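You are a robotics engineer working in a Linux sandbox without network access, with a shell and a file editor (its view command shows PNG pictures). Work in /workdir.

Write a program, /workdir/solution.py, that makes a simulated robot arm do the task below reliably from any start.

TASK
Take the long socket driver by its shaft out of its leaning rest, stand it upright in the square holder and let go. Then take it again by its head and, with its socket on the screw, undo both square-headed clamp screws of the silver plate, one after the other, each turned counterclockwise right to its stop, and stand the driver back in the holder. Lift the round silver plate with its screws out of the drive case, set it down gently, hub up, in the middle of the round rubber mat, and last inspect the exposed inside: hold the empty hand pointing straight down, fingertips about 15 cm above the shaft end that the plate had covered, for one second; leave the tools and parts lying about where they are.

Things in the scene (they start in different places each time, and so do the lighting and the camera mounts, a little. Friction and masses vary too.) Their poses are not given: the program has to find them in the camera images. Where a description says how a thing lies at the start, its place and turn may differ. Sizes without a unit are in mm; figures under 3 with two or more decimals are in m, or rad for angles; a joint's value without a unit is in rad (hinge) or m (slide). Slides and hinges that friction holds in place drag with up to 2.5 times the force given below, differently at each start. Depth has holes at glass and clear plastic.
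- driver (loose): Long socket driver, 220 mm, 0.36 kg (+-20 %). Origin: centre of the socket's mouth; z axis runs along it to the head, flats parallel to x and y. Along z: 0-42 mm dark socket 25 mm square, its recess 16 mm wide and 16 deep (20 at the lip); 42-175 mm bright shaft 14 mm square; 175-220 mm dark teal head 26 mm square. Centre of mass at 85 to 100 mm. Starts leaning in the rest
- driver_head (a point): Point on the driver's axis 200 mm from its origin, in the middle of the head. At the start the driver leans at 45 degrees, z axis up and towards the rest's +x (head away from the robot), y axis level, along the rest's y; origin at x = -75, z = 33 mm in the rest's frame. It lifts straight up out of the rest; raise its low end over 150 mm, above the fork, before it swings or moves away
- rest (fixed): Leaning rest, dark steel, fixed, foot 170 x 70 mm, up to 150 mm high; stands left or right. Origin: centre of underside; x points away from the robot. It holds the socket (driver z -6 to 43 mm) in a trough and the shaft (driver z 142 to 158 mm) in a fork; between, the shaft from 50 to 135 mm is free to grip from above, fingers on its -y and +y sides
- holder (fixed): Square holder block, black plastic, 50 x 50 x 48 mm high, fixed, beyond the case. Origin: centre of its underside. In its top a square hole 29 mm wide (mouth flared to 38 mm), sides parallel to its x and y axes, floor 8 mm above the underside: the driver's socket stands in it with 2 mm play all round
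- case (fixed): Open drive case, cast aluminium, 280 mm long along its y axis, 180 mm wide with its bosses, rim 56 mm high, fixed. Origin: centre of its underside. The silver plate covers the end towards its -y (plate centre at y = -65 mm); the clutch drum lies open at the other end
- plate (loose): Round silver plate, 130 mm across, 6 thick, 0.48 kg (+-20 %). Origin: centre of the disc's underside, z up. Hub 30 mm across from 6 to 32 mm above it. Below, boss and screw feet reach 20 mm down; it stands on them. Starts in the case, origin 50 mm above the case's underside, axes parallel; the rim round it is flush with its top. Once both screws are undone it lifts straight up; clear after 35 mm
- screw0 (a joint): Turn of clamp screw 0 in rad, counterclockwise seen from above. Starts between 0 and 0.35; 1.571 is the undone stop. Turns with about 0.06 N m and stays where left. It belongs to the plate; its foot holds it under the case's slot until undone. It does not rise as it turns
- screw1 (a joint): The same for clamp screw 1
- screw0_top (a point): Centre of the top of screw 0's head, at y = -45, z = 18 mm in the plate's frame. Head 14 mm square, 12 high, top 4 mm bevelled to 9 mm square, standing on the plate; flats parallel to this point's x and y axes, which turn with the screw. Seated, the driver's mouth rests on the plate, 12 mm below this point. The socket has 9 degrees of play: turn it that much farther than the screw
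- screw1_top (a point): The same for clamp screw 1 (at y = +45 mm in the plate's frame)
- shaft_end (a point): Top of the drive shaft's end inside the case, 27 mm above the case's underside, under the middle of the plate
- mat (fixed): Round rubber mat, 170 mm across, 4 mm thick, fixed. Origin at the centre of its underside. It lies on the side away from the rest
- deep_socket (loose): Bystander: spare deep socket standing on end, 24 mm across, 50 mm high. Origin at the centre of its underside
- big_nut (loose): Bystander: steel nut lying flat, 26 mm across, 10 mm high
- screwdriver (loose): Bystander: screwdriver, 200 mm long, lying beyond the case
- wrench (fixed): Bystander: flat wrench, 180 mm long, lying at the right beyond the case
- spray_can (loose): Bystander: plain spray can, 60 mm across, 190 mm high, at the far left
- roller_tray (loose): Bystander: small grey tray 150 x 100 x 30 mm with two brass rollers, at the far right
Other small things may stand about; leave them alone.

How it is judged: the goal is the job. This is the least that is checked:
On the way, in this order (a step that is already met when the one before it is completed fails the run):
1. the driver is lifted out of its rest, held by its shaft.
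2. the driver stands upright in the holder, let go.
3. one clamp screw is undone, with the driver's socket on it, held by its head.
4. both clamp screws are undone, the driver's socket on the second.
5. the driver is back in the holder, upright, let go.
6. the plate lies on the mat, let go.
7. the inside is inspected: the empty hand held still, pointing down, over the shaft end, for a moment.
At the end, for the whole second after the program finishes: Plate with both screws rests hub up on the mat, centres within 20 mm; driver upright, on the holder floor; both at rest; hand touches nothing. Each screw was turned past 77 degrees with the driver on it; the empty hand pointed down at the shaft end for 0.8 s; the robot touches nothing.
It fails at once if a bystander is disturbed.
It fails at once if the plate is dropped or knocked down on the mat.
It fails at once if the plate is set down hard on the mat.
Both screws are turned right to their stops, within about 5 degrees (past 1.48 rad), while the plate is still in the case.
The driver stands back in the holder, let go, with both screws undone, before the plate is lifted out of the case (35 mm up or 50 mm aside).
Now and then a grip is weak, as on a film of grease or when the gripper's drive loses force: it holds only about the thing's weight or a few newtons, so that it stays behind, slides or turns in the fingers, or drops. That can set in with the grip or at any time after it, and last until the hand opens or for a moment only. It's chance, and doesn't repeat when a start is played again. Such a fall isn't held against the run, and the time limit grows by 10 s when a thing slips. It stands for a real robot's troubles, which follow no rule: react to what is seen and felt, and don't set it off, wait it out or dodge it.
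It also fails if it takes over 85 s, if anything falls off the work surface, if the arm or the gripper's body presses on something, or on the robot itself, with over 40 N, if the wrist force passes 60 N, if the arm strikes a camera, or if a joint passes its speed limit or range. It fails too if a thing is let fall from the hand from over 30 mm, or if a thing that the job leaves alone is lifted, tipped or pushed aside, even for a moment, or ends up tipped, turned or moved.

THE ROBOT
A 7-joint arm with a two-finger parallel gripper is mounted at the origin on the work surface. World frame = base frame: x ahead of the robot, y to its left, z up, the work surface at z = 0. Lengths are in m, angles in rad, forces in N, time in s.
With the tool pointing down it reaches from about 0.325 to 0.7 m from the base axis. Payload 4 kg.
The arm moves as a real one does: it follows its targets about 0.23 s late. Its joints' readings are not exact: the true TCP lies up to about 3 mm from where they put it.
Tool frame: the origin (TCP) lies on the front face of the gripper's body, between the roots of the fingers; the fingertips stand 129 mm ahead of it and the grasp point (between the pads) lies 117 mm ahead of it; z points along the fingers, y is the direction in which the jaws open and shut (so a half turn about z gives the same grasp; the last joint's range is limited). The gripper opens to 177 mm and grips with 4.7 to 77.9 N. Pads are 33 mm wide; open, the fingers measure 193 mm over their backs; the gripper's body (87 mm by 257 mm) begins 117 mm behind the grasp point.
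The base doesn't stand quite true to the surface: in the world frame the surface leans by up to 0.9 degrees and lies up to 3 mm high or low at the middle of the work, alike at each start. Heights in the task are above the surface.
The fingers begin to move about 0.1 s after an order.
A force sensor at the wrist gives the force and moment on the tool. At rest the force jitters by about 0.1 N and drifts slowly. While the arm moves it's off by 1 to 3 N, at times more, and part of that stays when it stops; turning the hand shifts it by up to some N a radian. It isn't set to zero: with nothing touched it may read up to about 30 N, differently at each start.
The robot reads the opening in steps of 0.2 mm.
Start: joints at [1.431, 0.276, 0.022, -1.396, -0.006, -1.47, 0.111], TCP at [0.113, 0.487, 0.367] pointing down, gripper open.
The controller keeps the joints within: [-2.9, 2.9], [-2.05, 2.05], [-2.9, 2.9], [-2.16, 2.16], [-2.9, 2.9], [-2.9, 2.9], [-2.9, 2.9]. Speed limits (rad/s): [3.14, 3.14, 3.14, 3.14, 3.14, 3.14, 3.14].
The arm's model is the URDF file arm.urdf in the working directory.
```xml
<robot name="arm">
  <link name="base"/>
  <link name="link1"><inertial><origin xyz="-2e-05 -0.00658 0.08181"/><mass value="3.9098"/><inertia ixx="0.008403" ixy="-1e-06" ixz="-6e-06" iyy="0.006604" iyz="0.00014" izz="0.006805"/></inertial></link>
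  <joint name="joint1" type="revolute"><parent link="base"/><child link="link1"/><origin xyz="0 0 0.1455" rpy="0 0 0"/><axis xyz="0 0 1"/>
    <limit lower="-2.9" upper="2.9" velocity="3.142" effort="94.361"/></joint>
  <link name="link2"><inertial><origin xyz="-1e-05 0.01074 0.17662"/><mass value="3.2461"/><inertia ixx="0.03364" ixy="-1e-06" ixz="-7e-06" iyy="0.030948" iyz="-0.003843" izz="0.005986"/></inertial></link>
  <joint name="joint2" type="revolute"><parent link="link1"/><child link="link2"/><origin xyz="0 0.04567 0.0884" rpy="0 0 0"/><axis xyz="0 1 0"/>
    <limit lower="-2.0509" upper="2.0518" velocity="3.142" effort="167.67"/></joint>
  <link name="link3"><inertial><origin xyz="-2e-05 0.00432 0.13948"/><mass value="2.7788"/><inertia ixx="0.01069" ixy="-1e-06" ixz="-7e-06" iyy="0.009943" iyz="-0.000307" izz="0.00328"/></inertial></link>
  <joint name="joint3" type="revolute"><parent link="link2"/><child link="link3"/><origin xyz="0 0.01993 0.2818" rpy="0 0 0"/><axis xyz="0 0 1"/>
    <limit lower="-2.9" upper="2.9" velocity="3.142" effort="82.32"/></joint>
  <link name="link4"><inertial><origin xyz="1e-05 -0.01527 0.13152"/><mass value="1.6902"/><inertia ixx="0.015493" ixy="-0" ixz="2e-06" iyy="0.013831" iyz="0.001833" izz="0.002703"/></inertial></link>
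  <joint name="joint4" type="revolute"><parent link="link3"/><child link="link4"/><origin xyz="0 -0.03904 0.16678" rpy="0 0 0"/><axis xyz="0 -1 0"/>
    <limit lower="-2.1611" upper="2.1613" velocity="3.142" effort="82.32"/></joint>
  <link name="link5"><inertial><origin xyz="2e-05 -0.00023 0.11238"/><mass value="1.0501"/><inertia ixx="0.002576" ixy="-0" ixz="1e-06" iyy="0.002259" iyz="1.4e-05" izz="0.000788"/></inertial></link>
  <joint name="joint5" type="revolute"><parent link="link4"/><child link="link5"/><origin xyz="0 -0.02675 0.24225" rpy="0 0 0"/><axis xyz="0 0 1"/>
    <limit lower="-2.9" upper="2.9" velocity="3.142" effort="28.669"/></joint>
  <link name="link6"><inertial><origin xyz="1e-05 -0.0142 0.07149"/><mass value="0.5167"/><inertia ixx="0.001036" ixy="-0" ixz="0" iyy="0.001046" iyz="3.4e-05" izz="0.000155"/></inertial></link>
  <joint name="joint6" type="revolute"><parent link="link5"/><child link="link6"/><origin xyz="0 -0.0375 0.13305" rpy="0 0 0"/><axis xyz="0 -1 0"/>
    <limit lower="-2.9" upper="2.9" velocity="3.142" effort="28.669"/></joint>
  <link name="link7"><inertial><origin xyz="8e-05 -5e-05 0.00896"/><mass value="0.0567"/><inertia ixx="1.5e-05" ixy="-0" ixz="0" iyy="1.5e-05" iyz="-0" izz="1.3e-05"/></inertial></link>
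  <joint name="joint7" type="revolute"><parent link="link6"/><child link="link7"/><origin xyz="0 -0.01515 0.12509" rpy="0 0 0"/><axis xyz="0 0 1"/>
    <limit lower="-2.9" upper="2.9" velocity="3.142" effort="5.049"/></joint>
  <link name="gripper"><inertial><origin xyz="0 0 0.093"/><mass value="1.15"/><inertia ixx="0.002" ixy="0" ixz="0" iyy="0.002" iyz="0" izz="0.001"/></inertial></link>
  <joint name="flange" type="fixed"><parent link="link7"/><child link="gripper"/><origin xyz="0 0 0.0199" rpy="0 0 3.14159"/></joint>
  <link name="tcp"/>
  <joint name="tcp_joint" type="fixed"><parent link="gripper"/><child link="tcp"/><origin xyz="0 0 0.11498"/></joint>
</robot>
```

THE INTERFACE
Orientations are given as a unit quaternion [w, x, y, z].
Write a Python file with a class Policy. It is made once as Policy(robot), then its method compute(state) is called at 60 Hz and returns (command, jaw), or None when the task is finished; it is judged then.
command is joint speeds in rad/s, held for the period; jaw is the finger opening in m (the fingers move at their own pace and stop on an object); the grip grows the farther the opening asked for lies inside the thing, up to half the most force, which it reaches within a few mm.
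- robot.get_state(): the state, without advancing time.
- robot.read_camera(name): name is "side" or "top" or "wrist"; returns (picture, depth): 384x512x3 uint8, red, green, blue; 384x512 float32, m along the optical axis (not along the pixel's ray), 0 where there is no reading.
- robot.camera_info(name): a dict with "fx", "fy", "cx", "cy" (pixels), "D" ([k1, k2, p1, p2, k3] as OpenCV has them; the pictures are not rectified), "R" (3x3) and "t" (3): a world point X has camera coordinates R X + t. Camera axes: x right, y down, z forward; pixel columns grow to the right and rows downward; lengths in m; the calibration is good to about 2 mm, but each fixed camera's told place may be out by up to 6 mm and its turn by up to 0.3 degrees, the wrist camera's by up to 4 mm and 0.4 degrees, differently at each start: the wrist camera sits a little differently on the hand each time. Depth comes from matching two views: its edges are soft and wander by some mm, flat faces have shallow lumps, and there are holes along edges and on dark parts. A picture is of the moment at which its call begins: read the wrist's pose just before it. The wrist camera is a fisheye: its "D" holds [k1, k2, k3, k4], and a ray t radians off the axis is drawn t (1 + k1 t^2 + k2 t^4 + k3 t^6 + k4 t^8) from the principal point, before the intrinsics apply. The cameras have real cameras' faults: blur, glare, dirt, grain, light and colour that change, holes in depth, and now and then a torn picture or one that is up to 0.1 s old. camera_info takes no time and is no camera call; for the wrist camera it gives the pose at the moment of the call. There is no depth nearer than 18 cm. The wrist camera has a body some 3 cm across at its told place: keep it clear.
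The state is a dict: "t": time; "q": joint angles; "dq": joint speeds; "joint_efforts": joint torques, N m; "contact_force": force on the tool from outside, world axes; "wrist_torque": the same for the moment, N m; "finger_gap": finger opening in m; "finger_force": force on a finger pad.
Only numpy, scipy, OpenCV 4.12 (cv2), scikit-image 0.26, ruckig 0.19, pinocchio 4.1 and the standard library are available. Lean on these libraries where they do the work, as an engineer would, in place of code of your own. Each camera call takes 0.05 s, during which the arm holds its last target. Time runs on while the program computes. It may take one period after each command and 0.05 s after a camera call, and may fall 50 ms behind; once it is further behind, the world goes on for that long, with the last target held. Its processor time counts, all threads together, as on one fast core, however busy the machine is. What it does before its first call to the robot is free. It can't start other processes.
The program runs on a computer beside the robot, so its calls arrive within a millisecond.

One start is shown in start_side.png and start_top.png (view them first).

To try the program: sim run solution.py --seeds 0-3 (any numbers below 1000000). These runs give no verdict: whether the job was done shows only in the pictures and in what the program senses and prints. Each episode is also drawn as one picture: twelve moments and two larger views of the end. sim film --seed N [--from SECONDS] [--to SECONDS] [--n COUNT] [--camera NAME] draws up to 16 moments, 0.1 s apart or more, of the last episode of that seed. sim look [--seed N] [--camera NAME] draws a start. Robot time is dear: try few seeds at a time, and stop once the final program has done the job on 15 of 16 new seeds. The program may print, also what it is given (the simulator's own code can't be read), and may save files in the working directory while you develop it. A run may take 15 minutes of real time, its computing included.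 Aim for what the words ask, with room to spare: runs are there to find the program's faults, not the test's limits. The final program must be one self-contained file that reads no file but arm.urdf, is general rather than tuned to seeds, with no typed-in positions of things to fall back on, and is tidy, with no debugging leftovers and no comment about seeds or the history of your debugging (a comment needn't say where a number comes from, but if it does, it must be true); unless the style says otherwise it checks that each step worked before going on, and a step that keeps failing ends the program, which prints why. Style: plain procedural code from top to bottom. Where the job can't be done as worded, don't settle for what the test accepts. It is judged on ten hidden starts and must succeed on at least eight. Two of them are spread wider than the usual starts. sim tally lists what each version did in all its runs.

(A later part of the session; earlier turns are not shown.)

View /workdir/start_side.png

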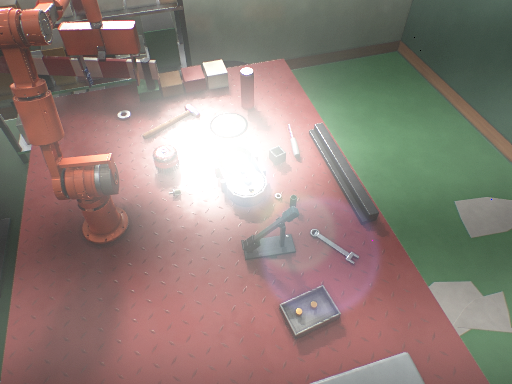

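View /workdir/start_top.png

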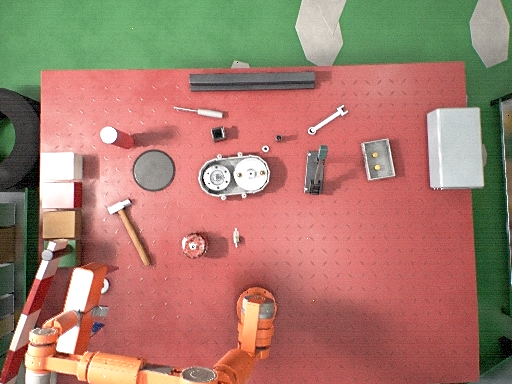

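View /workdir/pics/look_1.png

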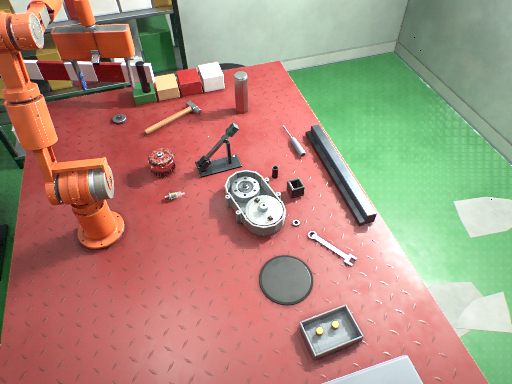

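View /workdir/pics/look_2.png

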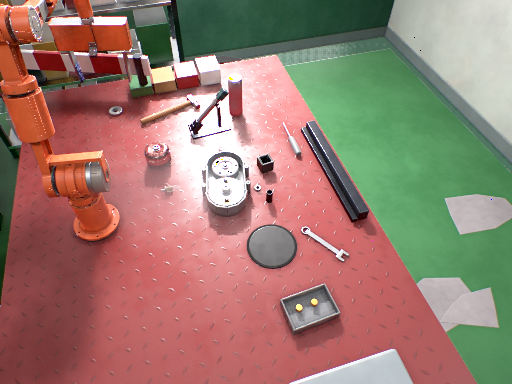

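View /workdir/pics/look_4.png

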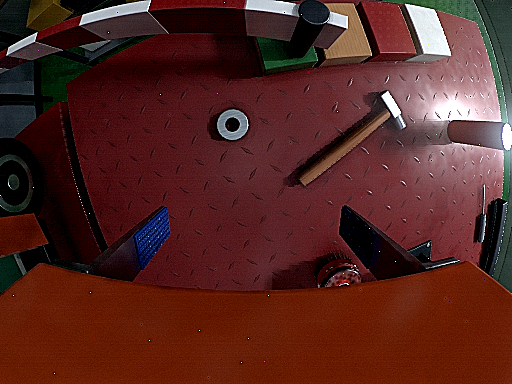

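```bash
cd /workdir; mkdir -p dev data; cat > dev/cap0.py <<'E'
import numpy as np, pickle, time, os
class Policy:
    def __init__(s, robot):
        s.r=robot
    def compute(s, st):
        r=s.r; d={'st':st}
        for n in ['top','side','wrist']:
            d[n]=[(r.camera_info(n),)+tuple(r.read_camera(n)) for i in range(3)]
        k=len([f for f in os.listdir('/workdir/data') if f.startswith('s0_')])
        fn='/workdir/data/s0_%d.pkl'%int(time.time()*1000%1e8)
        pickle.dump(d,open(fn,'wb'))
        print(fn,st)
        for n in ['top','side','wrist']: print(n,d[n][0][0])
        return None
E
time sim run dev/cap0.py --seeds 0-1; ls data pics
```

```text
seed 0: ran (1.75 s)
  peaks (forces smoothed over 0.04 s; joint_speed as a share of its limit): {'wrist_N': 0.25, 'joint_speed': 0.0}
  printed:
    /workdir/data/s0_14000061.pkl {'t': 0.0, 'q': array([ 1.42900628,  0.27573289,  0.02597157, -1.39631365, -0.00418244,
           -1.46779193,  0.11363131]), 'dq': array([-0.00329264, -0.00112027, -0.00254991,  0.00021093, -0.00020072,
            0.00206749,  0.00020338]), 'joint_efforts': array([ 4.81095116e-01, -2.88306684e+01, -7.20476008e-01,  1.54010177e+01,
           -9.25488293e-01,  4.24841539e-02,  4.58902785e-03]), 'contact_force': array([  8.05469763,  15.81136364, -26.50509915]), 'wrist_torque': array([ 0.40838743, -0.4984519 , -0.17587217]), 'finger_force': 0.0, 'finger_gap': 0.17748}
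    top {'fx': 393.6, 'fy': 393.6, 'cx': 255.58, 'cy': 167.1, 'D': array([ 0.16, -0.22,  0.  ,  0.  ,  0.  ]), 'R': array([[-7.34990863e-03, -9.99972553e-01, -9.33486271e-04],
           [-9.94709458e-01,  7.40687275e-03, -1.02460884e-01],
           [ 1.02464986e-01,  1.75469484e-04, -9.94736596e-01]]), 't': array([-0.02151107,  0.56070853,  1.53031383])}
    side {'fx': 391.672, 'fy': 391.672, 'cx': 253.02800000000002, 'cy': 173.652, 'D': array([0., 0., 0., 0., 0.]), 'R': array([[ 0.96398929, -0.26539221,  0.01707709],
           [-0.18171791, -0.70422065, -0.6863322 ],
           [ 0.19417325,  0.65851367, -0.72708768]]), 't': array([-0.53997912,  0.16512124,  1.35657295])}
    wrist {'fx': 238.84799999999998, 'fy': 238.96, 'cx': 252.9528, 'cy': 192.5752, 'D': array([-0.0221 , -0.00037, -0.00071, -0.00026]), 'R': array([[ 0.97351953, -0.22859449, -0.00206982],
           [-0.22134713, -0.94484094,  0.24141467],
           [-0.05714171, -0.23456375, -0.97041984]]), 't': array([0.00655839, 0.45469486, 0.58895428])}
seed 1: ran (1.75 s)
  peaks (forces smoothed over 0.04 s; joint_speed as a share of its limit): {'wrist_N': 0.25, 'joint_speed': 0.0}
  printed:
    /workdir/data/s0_13999080.pkl {'t': 0.0, 'q': array([ 1.42900978,  0.2757361 ,  0.02596669, -1.39631713, -0.00418146,
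           -1.46778266,  0.11362439]), 'dq': array([-3.07512724e-03, -5.67854989e-04,  2.88025505e-04,  1.49774760e-03,
           -1.40054922e-05,  9.38406295e-04,  6.29534728e-04]), 'joint_efforts': array([ 4.81745474e-01, -2.88258291e+01, -7.18149588e-01,  1.54067783e+01,
           -9.21177521e-01,  4.43427776e-02,  4.51325769e-03]), 'contact_force': array([  2.44580947, -14.83798145,  -6.8283455 ]), 'wrist_torque': array([-0.16907535,  0.03372209, -0.15615276]), 'finger_force': 0.0, 'finger_gap': 0.17748}
    top {'fx': 393.6, 'fy': 393.6, 'cx': 255.58, 'cy': 167.1, 'D': array([ 0.16, -0.22,  0.  ,  0.  ,  0.  ]), 'R': array([[-0.02040209, -0.99978027, -0.00481405],
           [-0.99385977,  0.02080454, -0.10867353],
           [ 0.10874981,  0.00256733, -0.99406584]]), 't': array([-2.14944535e-04,  5.54091899e-01,  1.55016654e+00])}
    side {'fx': 391.672, 'fy': 391.672, 'cx': 253.02800000000002, 'cy': 173.652, 'D': array([0., 0., 0., 0., 0.]), 'R': array([[ 0.95685744, -0.29047358, -0.00699531],
           [-0.21784309, -0.70125582, -0.67881121],
           [ 0.19227123,  0.65104944, -0.73427951]]), 't': array([-0.52901102,  0.19045971,  1.3602767 ])}
    wrist {'fx': 238.84799999999998, 'fy': 238.96, 'cx': 252.9528, 'cy': 192.5752, 'D': array([-0.0221 , -0.00037, -0.00071, -0.00026]), 'R': array([[ 0.97351953, -0.22859449, -0.00206982],
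           [-0.22134713, -0.94484094,  0.24141467],
           [-0.05714171, -0.23456375, -0.97041984]]), 't': array([0.00656018, 0.45469524, 0.58895351])}
2 run
data:
s0_13999080.pkl
s0_14000061.pkl

pics:
look_1.png
look_2.png
look_3.png
look_4.png

real	0m6.530s
user	0m0.023s
sys	0m0.013s
```

```bash
cd /workdir; cat > dev/v0.py <<'E'
import pickle,glob,numpy as np,cv2,pinocchio as pin
np.set_printoptions(precision=4,suppress=True)
m=pin.buildModelFromUrdf('arm.urdf');dd=m.createData()
for k,f in enumerate(sorted(glob.glob('data/s0_*'))):
    d=pickle.load(open(f,'rb'))
    pin.framesForwardKinematics(m,dd,d['st']['q']);T=dd.oMf[m.getFrameId('tcp')].homogeneous
    c=d['wrist'][0][0];C=np.eye(4);C[:3,:3]=c['R'];C[:3,3]=c['t']
    print(T);print(np.linalg.inv(T)@np.linalg.inv(C))
    rows=[]
    for n in ['top','side','wrist']:
        c,im,z=d[n][0]
        v,u=np.mgrid[:384,:512]
        p=np.stack([u,v],-1).reshape(-1,1,2).astype(float)
        K=np.array([[c['fx'],0,c['cx']],[0,c['fy'],c['cy']],[0,0,1]])
        x=(cv2.fisheye.undistortPoints(p,K,c['D']) if n=='wrist' else cv2.undistortPoints(p,K,c['D'])).reshape(384,512,2)
        P=(np.dstack([x*z[...,None],z])-c['t'])@c['R']
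        h=cv2.applyColorMap(np.clip((P[...,2]+.02)/.12*255,0,255).astype(np.uint8),cv2.COLORMAP_TURBO);h[z==0]=0
        a=np.hstack([im[...,::-1],h])
        if n=='top': a=np.hstack([cv2.resize(b[60:252,110:366],None,fx=3,fy=3,interpolation=cv2.INTER_CUBIC) for b in (im[...,::-1],h)])
        else: a=cv2.resize(a,None,fx=1.5,fy=1.5)
        rows.append(a)
    cv2.imwrite('pics/v%d.png'%k,np.vstack(rows))
E
python dev/v0.py
```

View /workdir/pics/v0.png

```text
[[ 0.228   0.9737 -0.0027  0.1125]
 [ 0.9737 -0.228   0.0022  0.4878]
 [ 0.0015 -0.0031 -1.      0.367 ]
 [ 0.      0.      0.      1.    ]]
[[-0.0006 -0.9701 -0.2429  0.0829]
 [ 1.     -0.0009  0.0008 -0.0039]
 [-0.001  -0.2429  0.9701 -0.0946]
 [ 0.      0.      0.      1.    ]]
[[ 0.228   0.9737 -0.0027  0.1125]
 [ 0.9737 -0.228   0.0022  0.4878]
 [ 0.0015 -0.0031 -1.      0.367 ]
 [ 0.      0.      0.      1.    ]]
[[-0.0006 -0.9701 -0.2429  0.0829]
 [ 1.     -0.0009  0.0008 -0.0039]
 [-0.001  -0.2429  0.9701 -0.0946]
 [ 0.      0.      0.      1.    ]]
```

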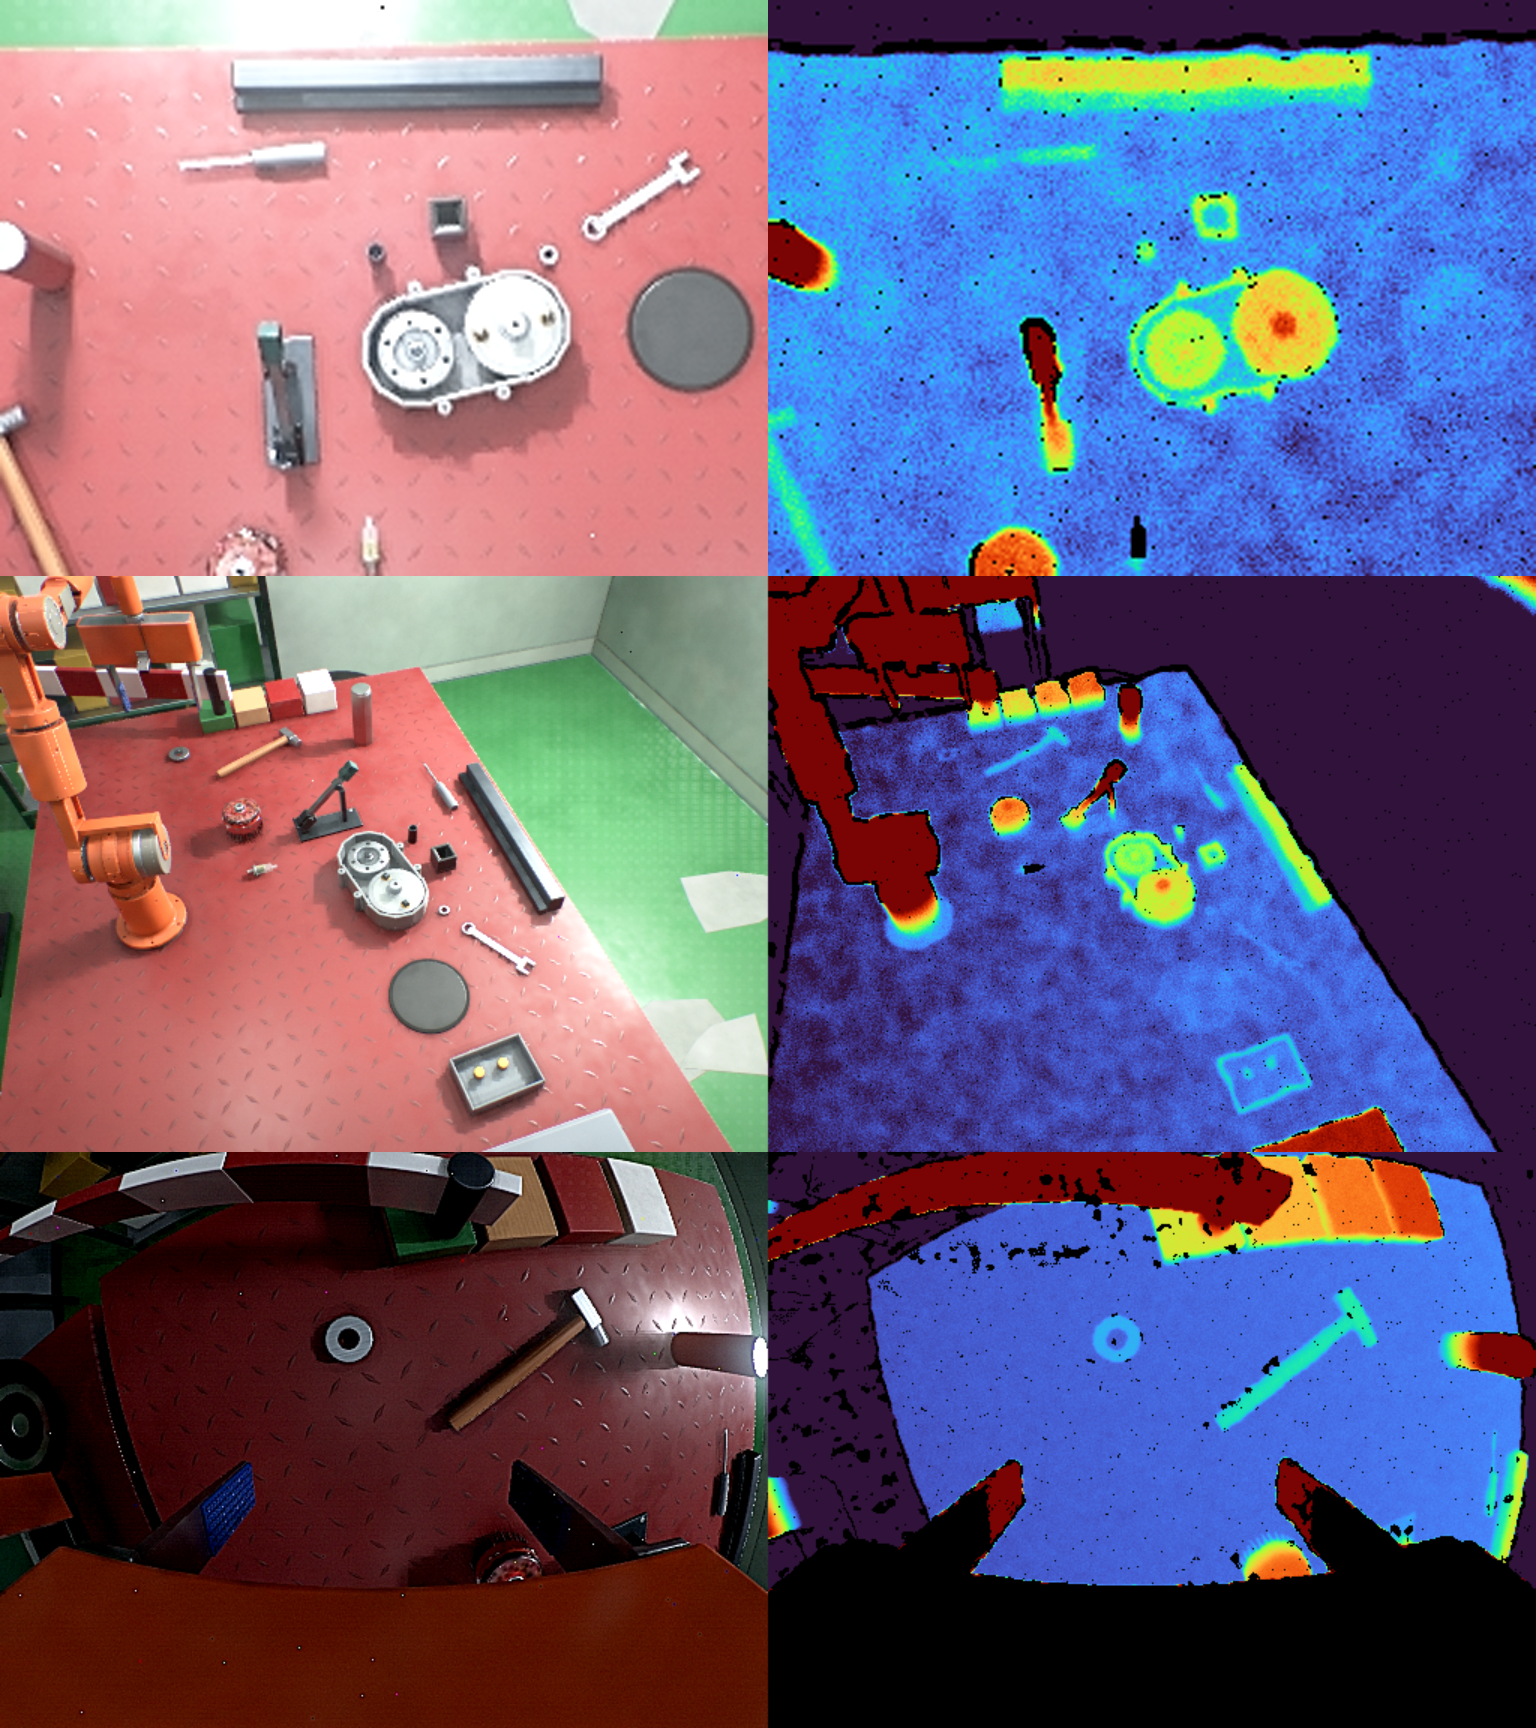

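```bash
cd /workdir; rm data/*; sed -i 's/for i in range(3)/for i in range(2)/; s/print(fn,st)/print(fn)/; /for n in .*print(n/d' dev/cap0.py; sim run dev/cap0.py --seeds 0-11 | grep -E "seed|pkl" | paste - - | awk '{gsub(":","",$2); print "mv "$NF" data/start_"$2".pkl"}' | grep s0_ > /tmp/mv.sh; cat /tmp/mv.sh | head -3; ls data
```

```text
mv /workdir/data/s0_14101303.pkl data/start_0.pkl
mv /workdir/data/s0_14101219.pkl data/start_1.pkl
mv /workdir/data/s0_14102494.pkl data/start_2.pkl
s0_14101219.pkl
s0_14101303.pkl
s0_14102353.pkl
s0_14102494.pkl
s0_14107007.pkl
s0_14107068.pkl
s0_14108344.pkl
s0_14109007.pkl
s0_14112593.pkl
s0_14113199.pkl
s0_14114403.pkl
s0_14115039.pkl
```

```bash
cd /workdir; sh /tmp/mv.sh; ls data; cat > dev/v1.py <<'E'
import pickle,glob,numpy as np,cv2
ims=[]
for k in range(12):
    d=pickle.load(open(f'data/start_{k}.pkl','rb'))
    ims.append(cv2.resize(d['top'][0][1][70:262,90:410,::-1],None,fx=1.6,fy=1.6,interpolation=cv2.INTER_CUBIC))
cv2.imwrite('pics/v.png',np.vstack([np.hstack(ims[i:i+3]) for i in range(0,12,3)]))
E
python dev/v1.py
```

View /workdir/pics/v.png

```text
start_0.pkl
start_1.pkl
start_10.pkl
start_11.pkl
start_2.pkl
start_3.pkl
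start_4.pkl
start_5.pkl
start_6.pkl
start_7.pkl
start_8.pkl
start_9.pkl
```

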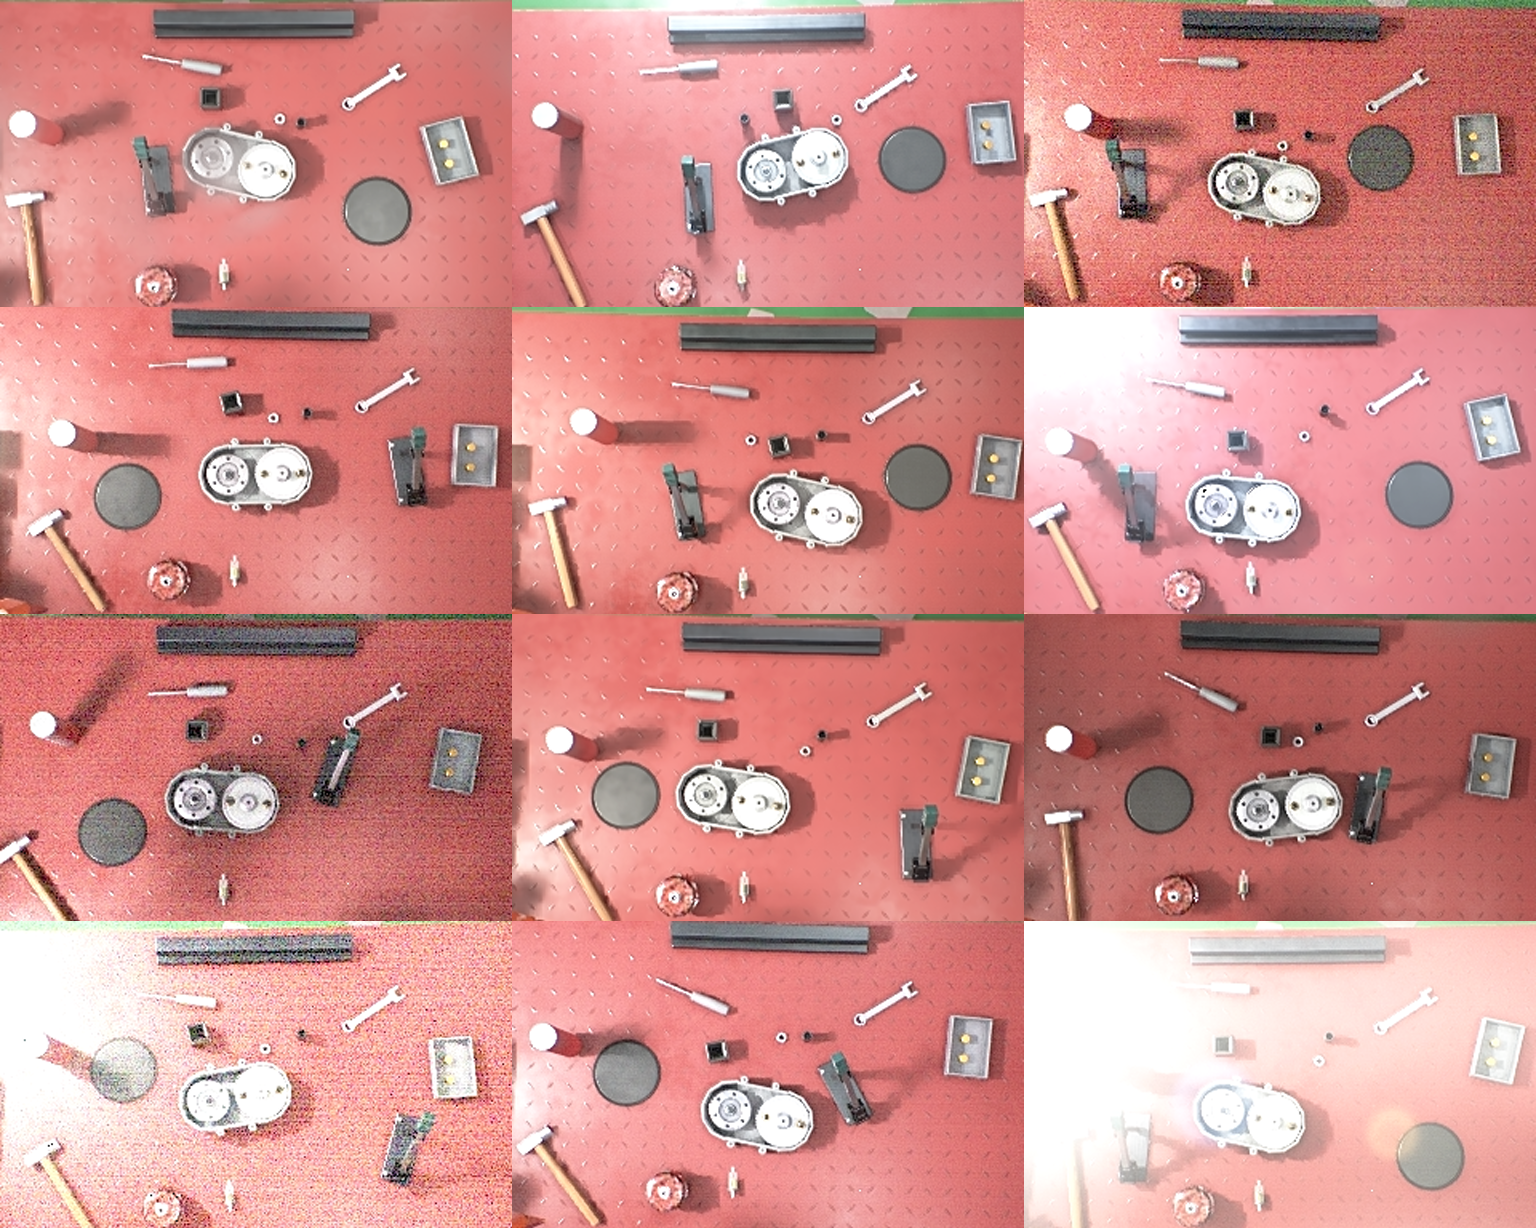

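```bash
cd /workdir; cat > dev/base.py <<'E'
import os
import cv2
import numpy as np
import pinocchio as pin
from scipy import ndimage, optimize
from scipy.spatial.transform import Rotation
cv2.setNumThreads(1)
DT=1/60
MODEL=pin.buildModelFromUrdf('/workdir/arm.urdf'); DATA=MODEL.createData(); TCP=MODEL.getFrameId('tcp')
QMAX=np.array([2.9,2.05,2.9,2.16,2.9,2.9,2.9])
def fk(q):
    pin.framesForwardKinematics(MODEL,DATA,q); T=DATA.oMf[TCP]
    return T.translation+T.rotation[:,2]*.117, T.rotation.copy()
def ik(p,R,q,n=30):
    q=q.copy(); goal=p-R[:,2]*.117
    for _ in range(n):
        J=pin.computeFrameJacobian(MODEL,DATA,q,TCP,pin.LOCAL_WORLD_ALIGNED)
        T=pin.updateFramePlacement(MODEL,DATA,TCP)
        e=np.r_[goal-T.translation,pin.log3(R@T.rotation.T)]
        if np.abs(e).max()<1e-6: break
        J[:,2]=0
        d=J.T@np.linalg.solve(J@J.T+1e-6*np.eye(6),e)
        q+=d/max(1,np.abs(d).max()/.3)
    return q,np.abs(e).max()
def rz(a): return pin.exp3(np.array([0,0,a]))
def ry(a): return pin.exp3(np.array([0,a,0]))
def down(a): return rz(a)@np.diag([1.,-1,-1])
RAYS={}
def rays(c):
    key=c['fx']
    if key not in RAYS:
        v,u=np.mgrid[:384,:512]; p=np.stack([u,v],-1).reshape(-1,1,2).astype(float)
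        K=np.array([[c['fx'],0,c['cx']],[0,c['fy'],c['cy']],[0,0,1]])
        x=(cv2.fisheye.undistortPoints(p,K,c['D']) if len(c['D'])==4 else cv2.undistortPoints(p,K,c['D'])).reshape(384,512,2)
        RAYS[key]=np.dstack([x,np.ones((384,512))])
    return RAYS[key]
def cloud(c,z):
    return (rays(c)*z[...,None]-c['t'])@c['R']
def project(c,X):
    K=np.array([[c['fx'],0,c['cx']],[0,c['fy'],c['cy']],[0,0,1]])
    Y=(X.reshape(-1,3)@c['R'].T+c['t'])
    x=Y[:,:2]/Y[:,2:]; r=np.hypot(*x.T)+1e-12; D=c['D']
    if len(D)==4:
        t=np.arctan(r); s=t*(1+t**2*(D[0]+t**2*(D[1]+t**2*(D[2]+t**2*D[3]))))/r
    else: s=1+r**2*(D[0]+r**2*(D[1]+r**2*D[4]))
    return (x*s[:,None]*[c['fx'],c['fy']]+[c['cx'],c['cy']]).reshape(X.shape[:-1]+(2,))
def table(P):
    P=P[(np.abs(P[:,2])<.03)&(P[:,0]>.15)&(P[:,0]<.8)&(np.abs(P[:,1])<.55)][::5]
    A=np.c_[P[:,:2],np.ones(len(P))]; k=np.array([0,0,np.median(P[:,2])])
    for tol in (.015,.008,.005,.004):
        m=np.abs(A@k-P[:,2])<tol; k=np.linalg.lstsq(A[m],P[m,2],rcond=None)[0]
    return k
CELL=.004; X0,Y0,NX,NY=.2,-.6,150,300
def grid(P,val):
    i=np.round((P[:,0]-X0)/CELL).astype(int); j=np.round((P[:,1]-Y0)/CELL).astype(int)
    m=(i>=0)&(i<NX)&(j>=0)&(j<NY)
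    H=np.full((NX,NY),-1.,np.float32); np.maximum.at(H,(i[m],j[m]),val[m])
    idx=ndimage.distance_transform_edt(H==-1,return_distances=False,return_indices=True)
    return H[tuple(idx)]
def match(H,shape,half,yaws,allowed=None):
    n=int(half/CELL); g=np.mgrid[-n:n+1,-n:n+1]*CELL; best=(np.inf,)
    for a in yaws:
        x=np.cos(a)*g[0]+np.sin(a)*g[1]; y=-np.sin(a)*g[0]+np.cos(a)*g[1]
        T,W=shape(x,y); T=T.astype(np.float32);W=W.astype(np.float32)
        E=(cv2.filter2D(H*H,-1,W)-2*cv2.filter2D(H,-1,W*T)+(W*T*T).sum())/W.sum()
        if allowed is not None: E[~allowed]=np.inf
        i,j=np.unravel_index(E.argmin(),E.shape)
        if E[i,j]<best[0]: best=(E[i,j],np.array([X0+i*CELL,Y0+j*CELL]),a)
    return np.sqrt(best[0]),best[1],best[2]
def case_shape(x,y):
    r=np.hypot(x,y); d=np.hypot(x,y-np.clip(y,0,.13))
    T=np.select([r<.013,r<.068,np.hypot(x,y-.13)<.05,d<.072],[.078,.056,.043,.03],0)
    return T,(d<.1)
def holder_shape(x,y):
    d=np.maximum(abs(x),abs(y))
    return np.select([d<.014,d<.026],[.015,.04],0),d<.04
def driver_shape(x,y):
    return np.where(abs(y)<.012,.11+x,0),(abs(x)<.07)&((abs(y)<.006)|((abs(y)>.028)&(abs(y)<.04)))
def coarse(c,z):
    P=cloud(c,z)[z>0]; k=table(P); h=P[:,2]-P[:,:2]@k[:2]-k[2]
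    H=grid(P[h<.25],h[h<.25])
    gx,gy=np.mgrid[:NX,:NY]*CELL+np.array([X0,Y0])[:,None,None]
    plate=match(H,case_shape,.24,np.radians(np.arange(-48,49,6)))
    dx,dy=gx-plate[1][0],gy-plate[1][1]
    holder=match(H,holder_shape,.06,np.radians([-30,0,30]),(dx>.04)&(np.hypot(dx,dy)<.35))
    drv=match(H,driver_shape,.09,np.radians(np.arange(-48,49,6)))
    return k,plate,holder,drv,H
E
cat > dev/t1.py <<'E'
import sys,time;sys.path.insert(0,'dev')
from base import *
import pickle
np.set_printoptions(precision=3,suppress=True)
ims=[]
for s in range(12):
    d=pickle.load(open(f'data/start_{s}.pkl','rb'))
    c,im,z=d['top'][0];t=time.time()
    k,p,h,dr,H=coarse(c,z)
    print(s,k,*['| %.3f %s %.0f'%(a[0],a[1],np.degrees(a[2])) for a in (p,h,dr)],round(time.time()-t,2))
    v=cv2.applyColorMap(np.clip((H+.01)/.12*255,0,255).astype(np.uint8),cv2.COLORMAP_TURBO)
    for a in (p,h,dr): cv2.circle(v,(int((a[1][1]-Y0)/CELL),int((a[1][0]-X0)/CELL)),1,(255,255,255),-1)
    ims.append(cv2.resize(v[::-1,::-1],None,fx=1.8,fy=1.8))
cv2.imwrite('pics/v.png',np.vstack([np.hstack(ims[i:i+3]) for i in range(0,12,3)]))
E
python dev/t1.py
```

View /workdir/pics/v.png

```text
0 [ 0.014  0.003 -0.011] | 0.014 [ 0.528 -0.028] -18 | 0.014 [0.708 0.112] 0 | 0.012 [0.504 0.252] 12 0.22
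1 [ 0.011  0.006 -0.007] | 0.013 [ 0.548 -0.112] 12 | 0.015 [ 0.696 -0.028] 0 | 0.010 [0.448 0.192] 6 0.21
2 [ 0.015  0.002 -0.007] | 0.014 [ 0.468 -0.032] -12 | 0.013 [0.652 0.084] 0 | 0.021 [0.484 0.38 ] 6 0.2
3 [ 0.014 -0.001 -0.01 ] | 0.014 [ 0.512 -0.044] -6 | 0.013 [0.688 0.092] 0 | 0.023 [ 0.524 -0.372] 6 0.2
4 [ 0.013  0.004 -0.009] | 0.013 [ 0.436 -0.136] -12 | 0.011 [ 0.608 -0.008] 30 | 0.011 [0.456 0.236] 18 0.2
5 [ 0.012  0.003 -0.007] | 0.013 [0.428 0.024] -6 | 0.011 [0.608 0.104] 0 | 0.024 [0.44 0.36] 0 0.2
6 [ 0.014  0.    -0.01 ] | 0.013 [0.48  0.012] -6 | 0.012 [0.66  0.148] 0 | 0.011 [ 0.564 -0.208] -24 0.2
7 [ 0.018  0.002 -0.012] | 0.014 [0.48  0.044] -6 | 0.011 [0.656 0.18 ] 0 | 0.016 [ 0.396 -0.36 ] 0 0.19
8 [ 0.013  0.    -0.002] | 0.013 [ 0.472 -0.096] 12 | 0.011 [0.636 0.016] 0 | 0.011 [ 0.464 -0.24 ] -12 0.19
9 [ 0.015  0.001 -0.012] | 0.014 [ 0.532 -0.008] 6 | 0.014 [0.68  0.148] 30 | 0.020 [ 0.372 -0.364] -24 0.21
10 [ 0.012  0.006 -0.005] | 0.014 [ 0.424 -0.04 ] -12 | 0.011 [0.596 0.128] 30 | 0.012 [ 0.516 -0.2  ] 24 0.2
11 [ 0.009  0.002 -0.01 ] | 0.014 [0.44  0.036] -12 | 0.012 [0.636 0.164] 0 | 0.024 [0.372 0.4  ] 0 0.2
```

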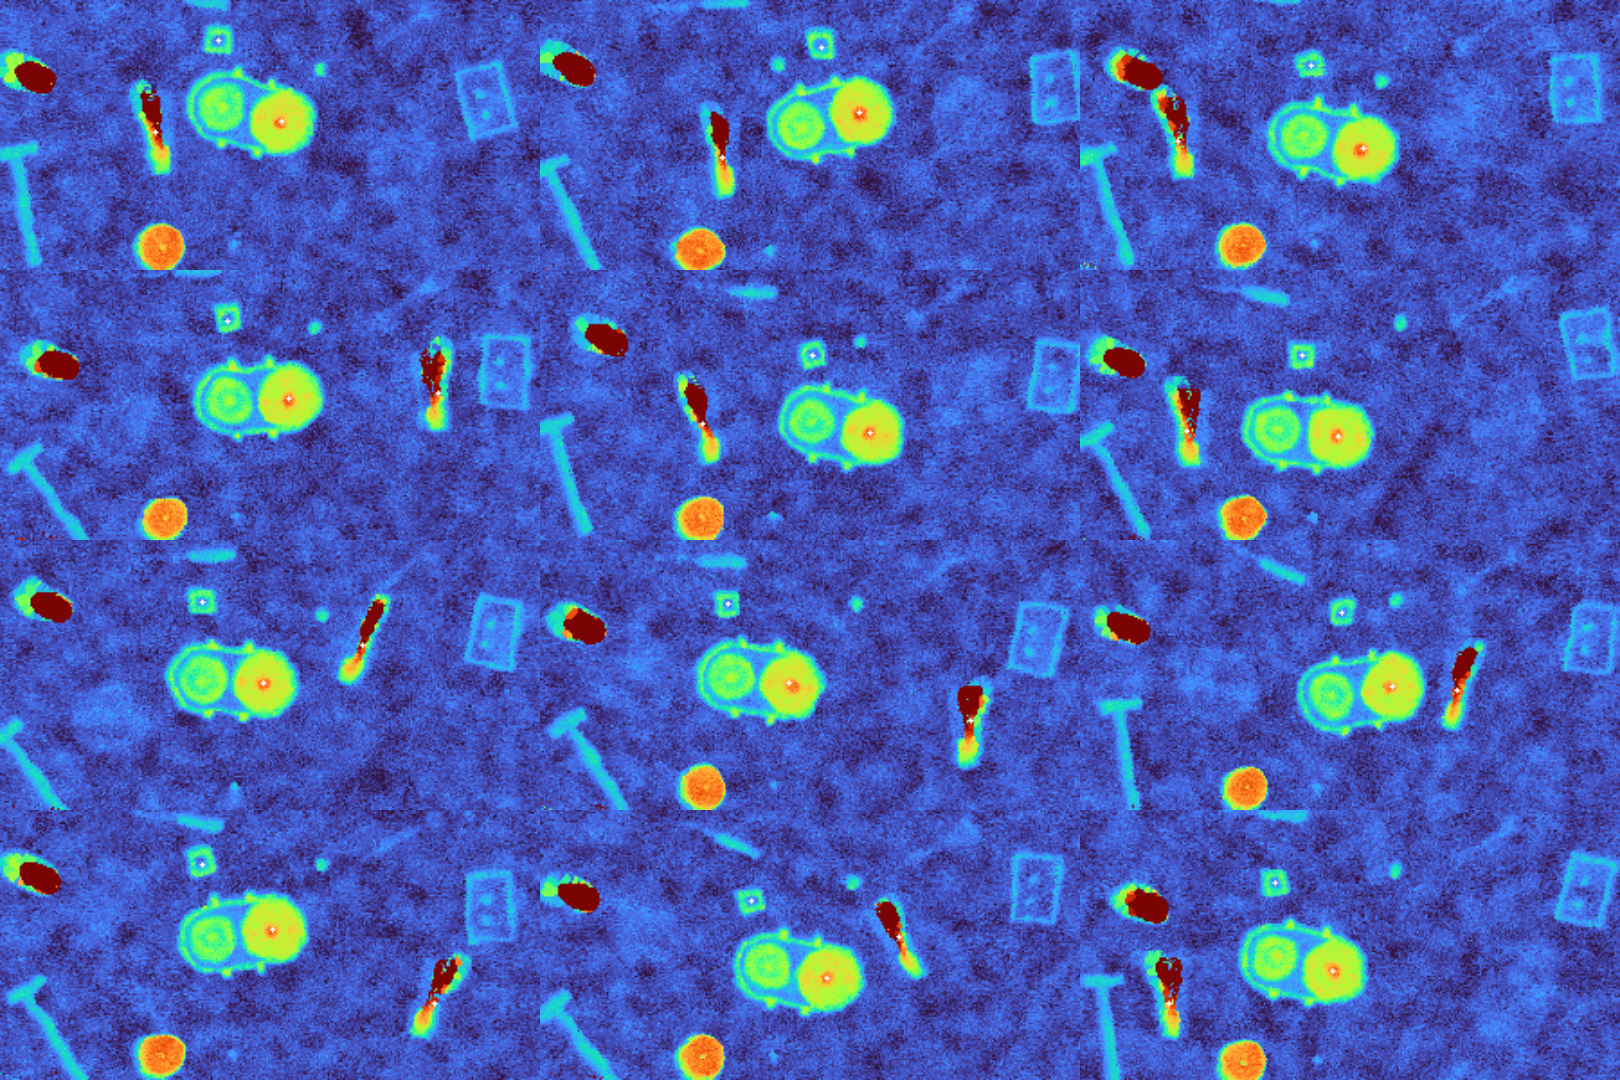

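```bash
cd /workdir; cat > dev/survey.py <<'E'
import sys;sys.path.insert(0,'/workdir/dev')
from base import *
import pickle,time
class Policy:
    def __init__(s,r):
        s.r=r;s.g=s.run();s.log=[];s.views={};s.jaw=.1
    def compute(s,st):
        s.st=st
        try: q=next(s.g)
        except StopIteration:
            fn='/workdir/data/sv_%d.pkl'%(time.time()*1000%1e8);pickle.dump((s.log,s.views),open(fn,'wb'));print(fn);return None
        v=(q-s.q)/DT;s.q=q;s.log.append((st,q,s.jaw))
        return v,s.jaw
    def mv(s,p,R,T):
        p0,R0=fk(s.q);w=pin.log3(R@R0.T);n=int(T/DT)
        for i in range(1,n+1):
            u=i/n;u=u**3*(10-15*u+6*u*u)
            yield ik(p0+(p-p0)*u,pin.exp3(w*u)@R0,s.q)[0]
    def wait(s,T):
        for i in range(int(T/DT)): yield s.q
    def look(s,n):
        yield from s.wait(.7)
        s.views[n]=[(s.r.get_state(),s.r.camera_info('wrist'))+tuple(s.r.read_camera('wrist')) for i in range(2)]
    def run(s):
        s.q=s.st['q'].copy()
        c=s.r.camera_info('top');im,z=s.r.read_camera('top');s.views['top']=(c,im,z)
        k,pl,ho,dr,H=coarse(c,z);s.views['coarse']=(k,pl,ho,dr)
        yield from s.mv(np.r_[dr[1],.25],down(dr[2]),2.5)
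        yield from s.look('rest')
        yield from s.mv(np.r_[pl[1],.25],down(pl[2]+np.pi/2),1.5)
        yield from s.mv(np.r_[pl[1],.115],down(pl[2]+np.pi/2),1)
        yield from s.look('A')
        yield from s.mv(np.r_[pl[1],.115],down(pl[2]),1.1)
        yield from s.look('M')
        yield from s.mv(np.r_[pl[1],.115],down(pl[2]-np.pi/2),1.1)
        yield from s.look('B')
        yield from s.mv(np.r_[ho[1]-[.03,0],.1],down(0),1.3)
        yield from s.look('holder')
E
sim run dev/survey.py --seeds 0,9,11,6 | tee /tmp/o; grep -E "^seed|pkl" /tmp/o| paste - - | awk '{gsub(":","",$2); print "mv "$NF" data/sv"$2".pkl"}' | sh; ls data
```

```text
seed 0: ran (14.05 s, 0.2 s of it while the program computed)
  peaks (forces smoothed over 0.04 s; joint_speed as a share of its limit): {'wrist_N': 1.42, 'joint_speed': 0.77}
  printed:
    /workdir/data/sv_14217750.pkl
seed 9: ran (14.04 s, 0.19 s of it while the program computed)
  peaks (forces smoothed over 0.04 s; joint_speed as a share of its limit): {'wrist_N': 1.92, 'joint_speed': 0.77}
  printed:
    /workdir/data/sv_14217734.pkl
seed 11: ran (14.05 s, 0.2 s of it while the program computed)
  peaks (forces smoothed over 0.04 s; joint_speed as a share of its limit): {'wrist_N': 1.59, 'joint_speed': 0.8}
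  printed:
    /workdir/data/sv_14218440.pkl
seed 6: ran (14.04 s, 0.19 s of it while the program computed)
  peaks (forces smoothed over 0.04 s; joint_speed as a share of its limit): {'wrist_N': 1.35, 'joint_speed': 0.77}
  printed:
    /workdir/data/sv_14217790.pkl
seed 0 drawn, picture: /workdir/pics/film_18_0.png
seed 6 drawn, picture: /workdir/pics/film_18_6.png
seed 9 drawn, picture: /workdir/pics/film_18_9.png
seed 11 drawn, picture: /workdir/pics/film_18_11.png
4 run
start_0.pkl
start_1.pkl
start_10.pkl
start_11.pkl
start_2.pkl
start_3.pkl
start_4.pkl
start_5.pkl
start_6.pkl
start_7.pkl
start_8.pkl
start_9.pkl
sv0.pkl
sv11.pkl
sv6.pkl
sv9.pkl
```

```bash
cd /workdir; cat > dev/v2.py <<'E'
import sys,time;sys.path.insert(0,'dev')
from base import *
import pickle
np.set_printoptions(precision=4,suppress=True,linewidth=170)
for s in (0,9,11,6):
    log,V=pickle.load(open(f'data/sv{s}.pkl','rb'))
    rows=[]
    for n in ['rest','A','M','holder']:
        st,c,im,z=V[n][0];P=cloud(c,z);k=table(P[z>0]);print(s,n,k,k@[.5,0,1])
        h=P[...,2]-P[...,:2]@k[:2]-k[2]
        v=cv2.applyColorMap(np.clip((h+.01)/(.22 if n=='rest' else .1)*255,0,255).astype(np.uint8),cv2.COLORMAP_TURBO);v[z==0]=0
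        rows.append(np.hstack([cv2.resize(b[90:300,110:400],None,fx=2.4,fy=2.4,interpolation=cv2.INTER_CUBIC) for b in (im[...,::-1],v)]))
    cv2.imwrite(f'pics/v{s}.png',np.vstack(rows))
for st,q,j in log[140:330:4]:
    print('%.2f'%st['t'],(st['q']-q)*1000,(fk(st['q'])[0]-fk(q)[0])*1000,st['contact_force'],st['finger_gap'])
E
python dev/v2.py
```

View /workdir/pics/v0.png

View /workdir/pics/v11.png

```text
Traceback (most recent call last):
  File "/workdir/dev/v2.py", line 6, in <module>
    log,V=pickle.load(open(f'data/sv{s}.pkl','rb'))
          ~~~~~~~~~~~^^^^^^^^^^^^^^^^^^^^^^^^^^^^^^
_pickle.UnpicklingError: A load persistent id instruction was encountered, but no persistent_load function was specified.
```

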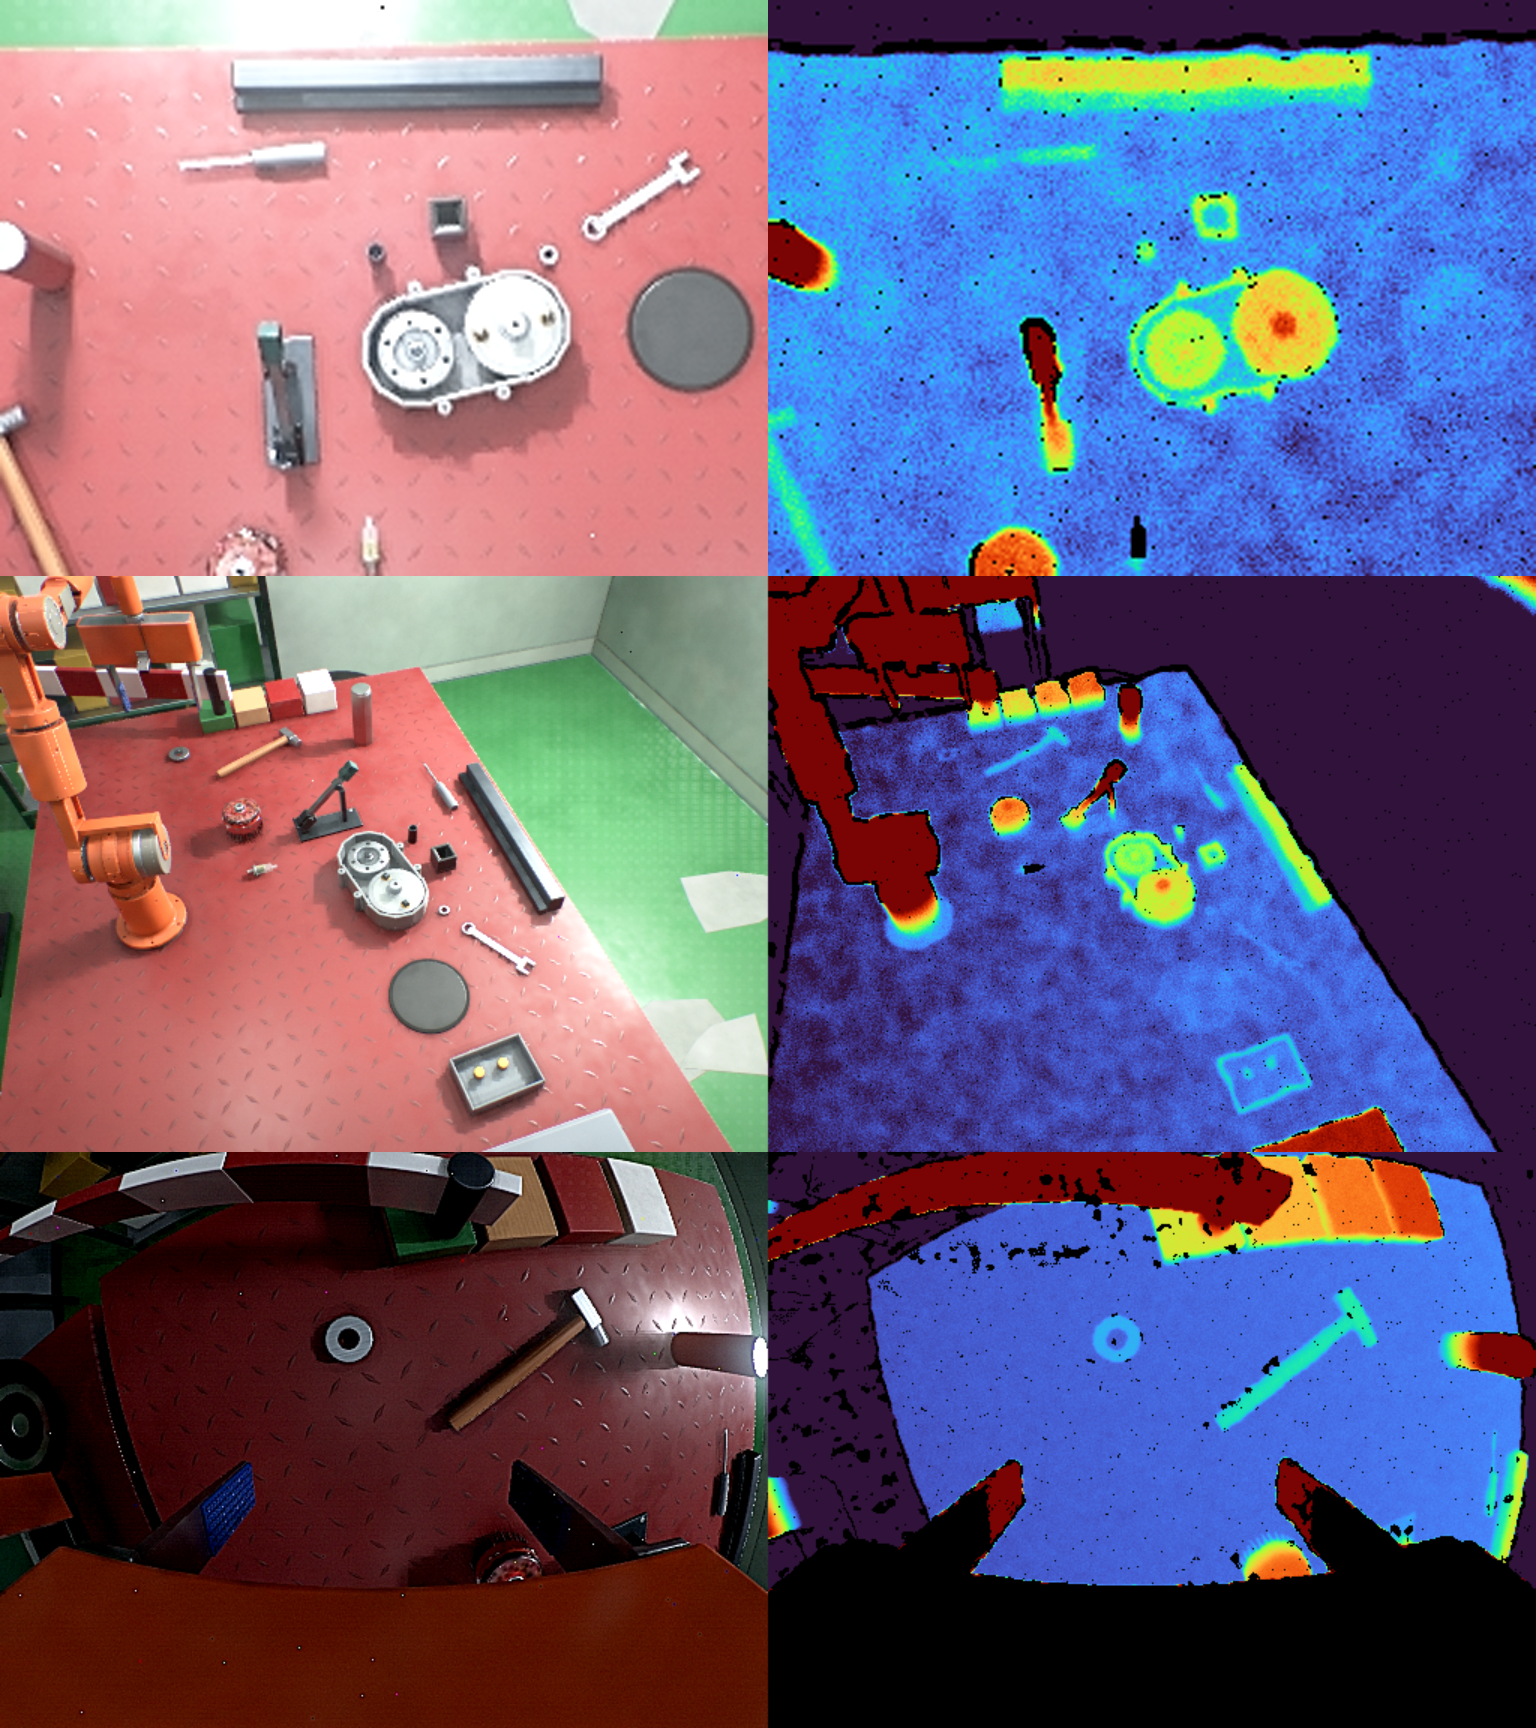

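```text
The path /workdir/pics/v11.png does not exist. Please provide a valid path.
```

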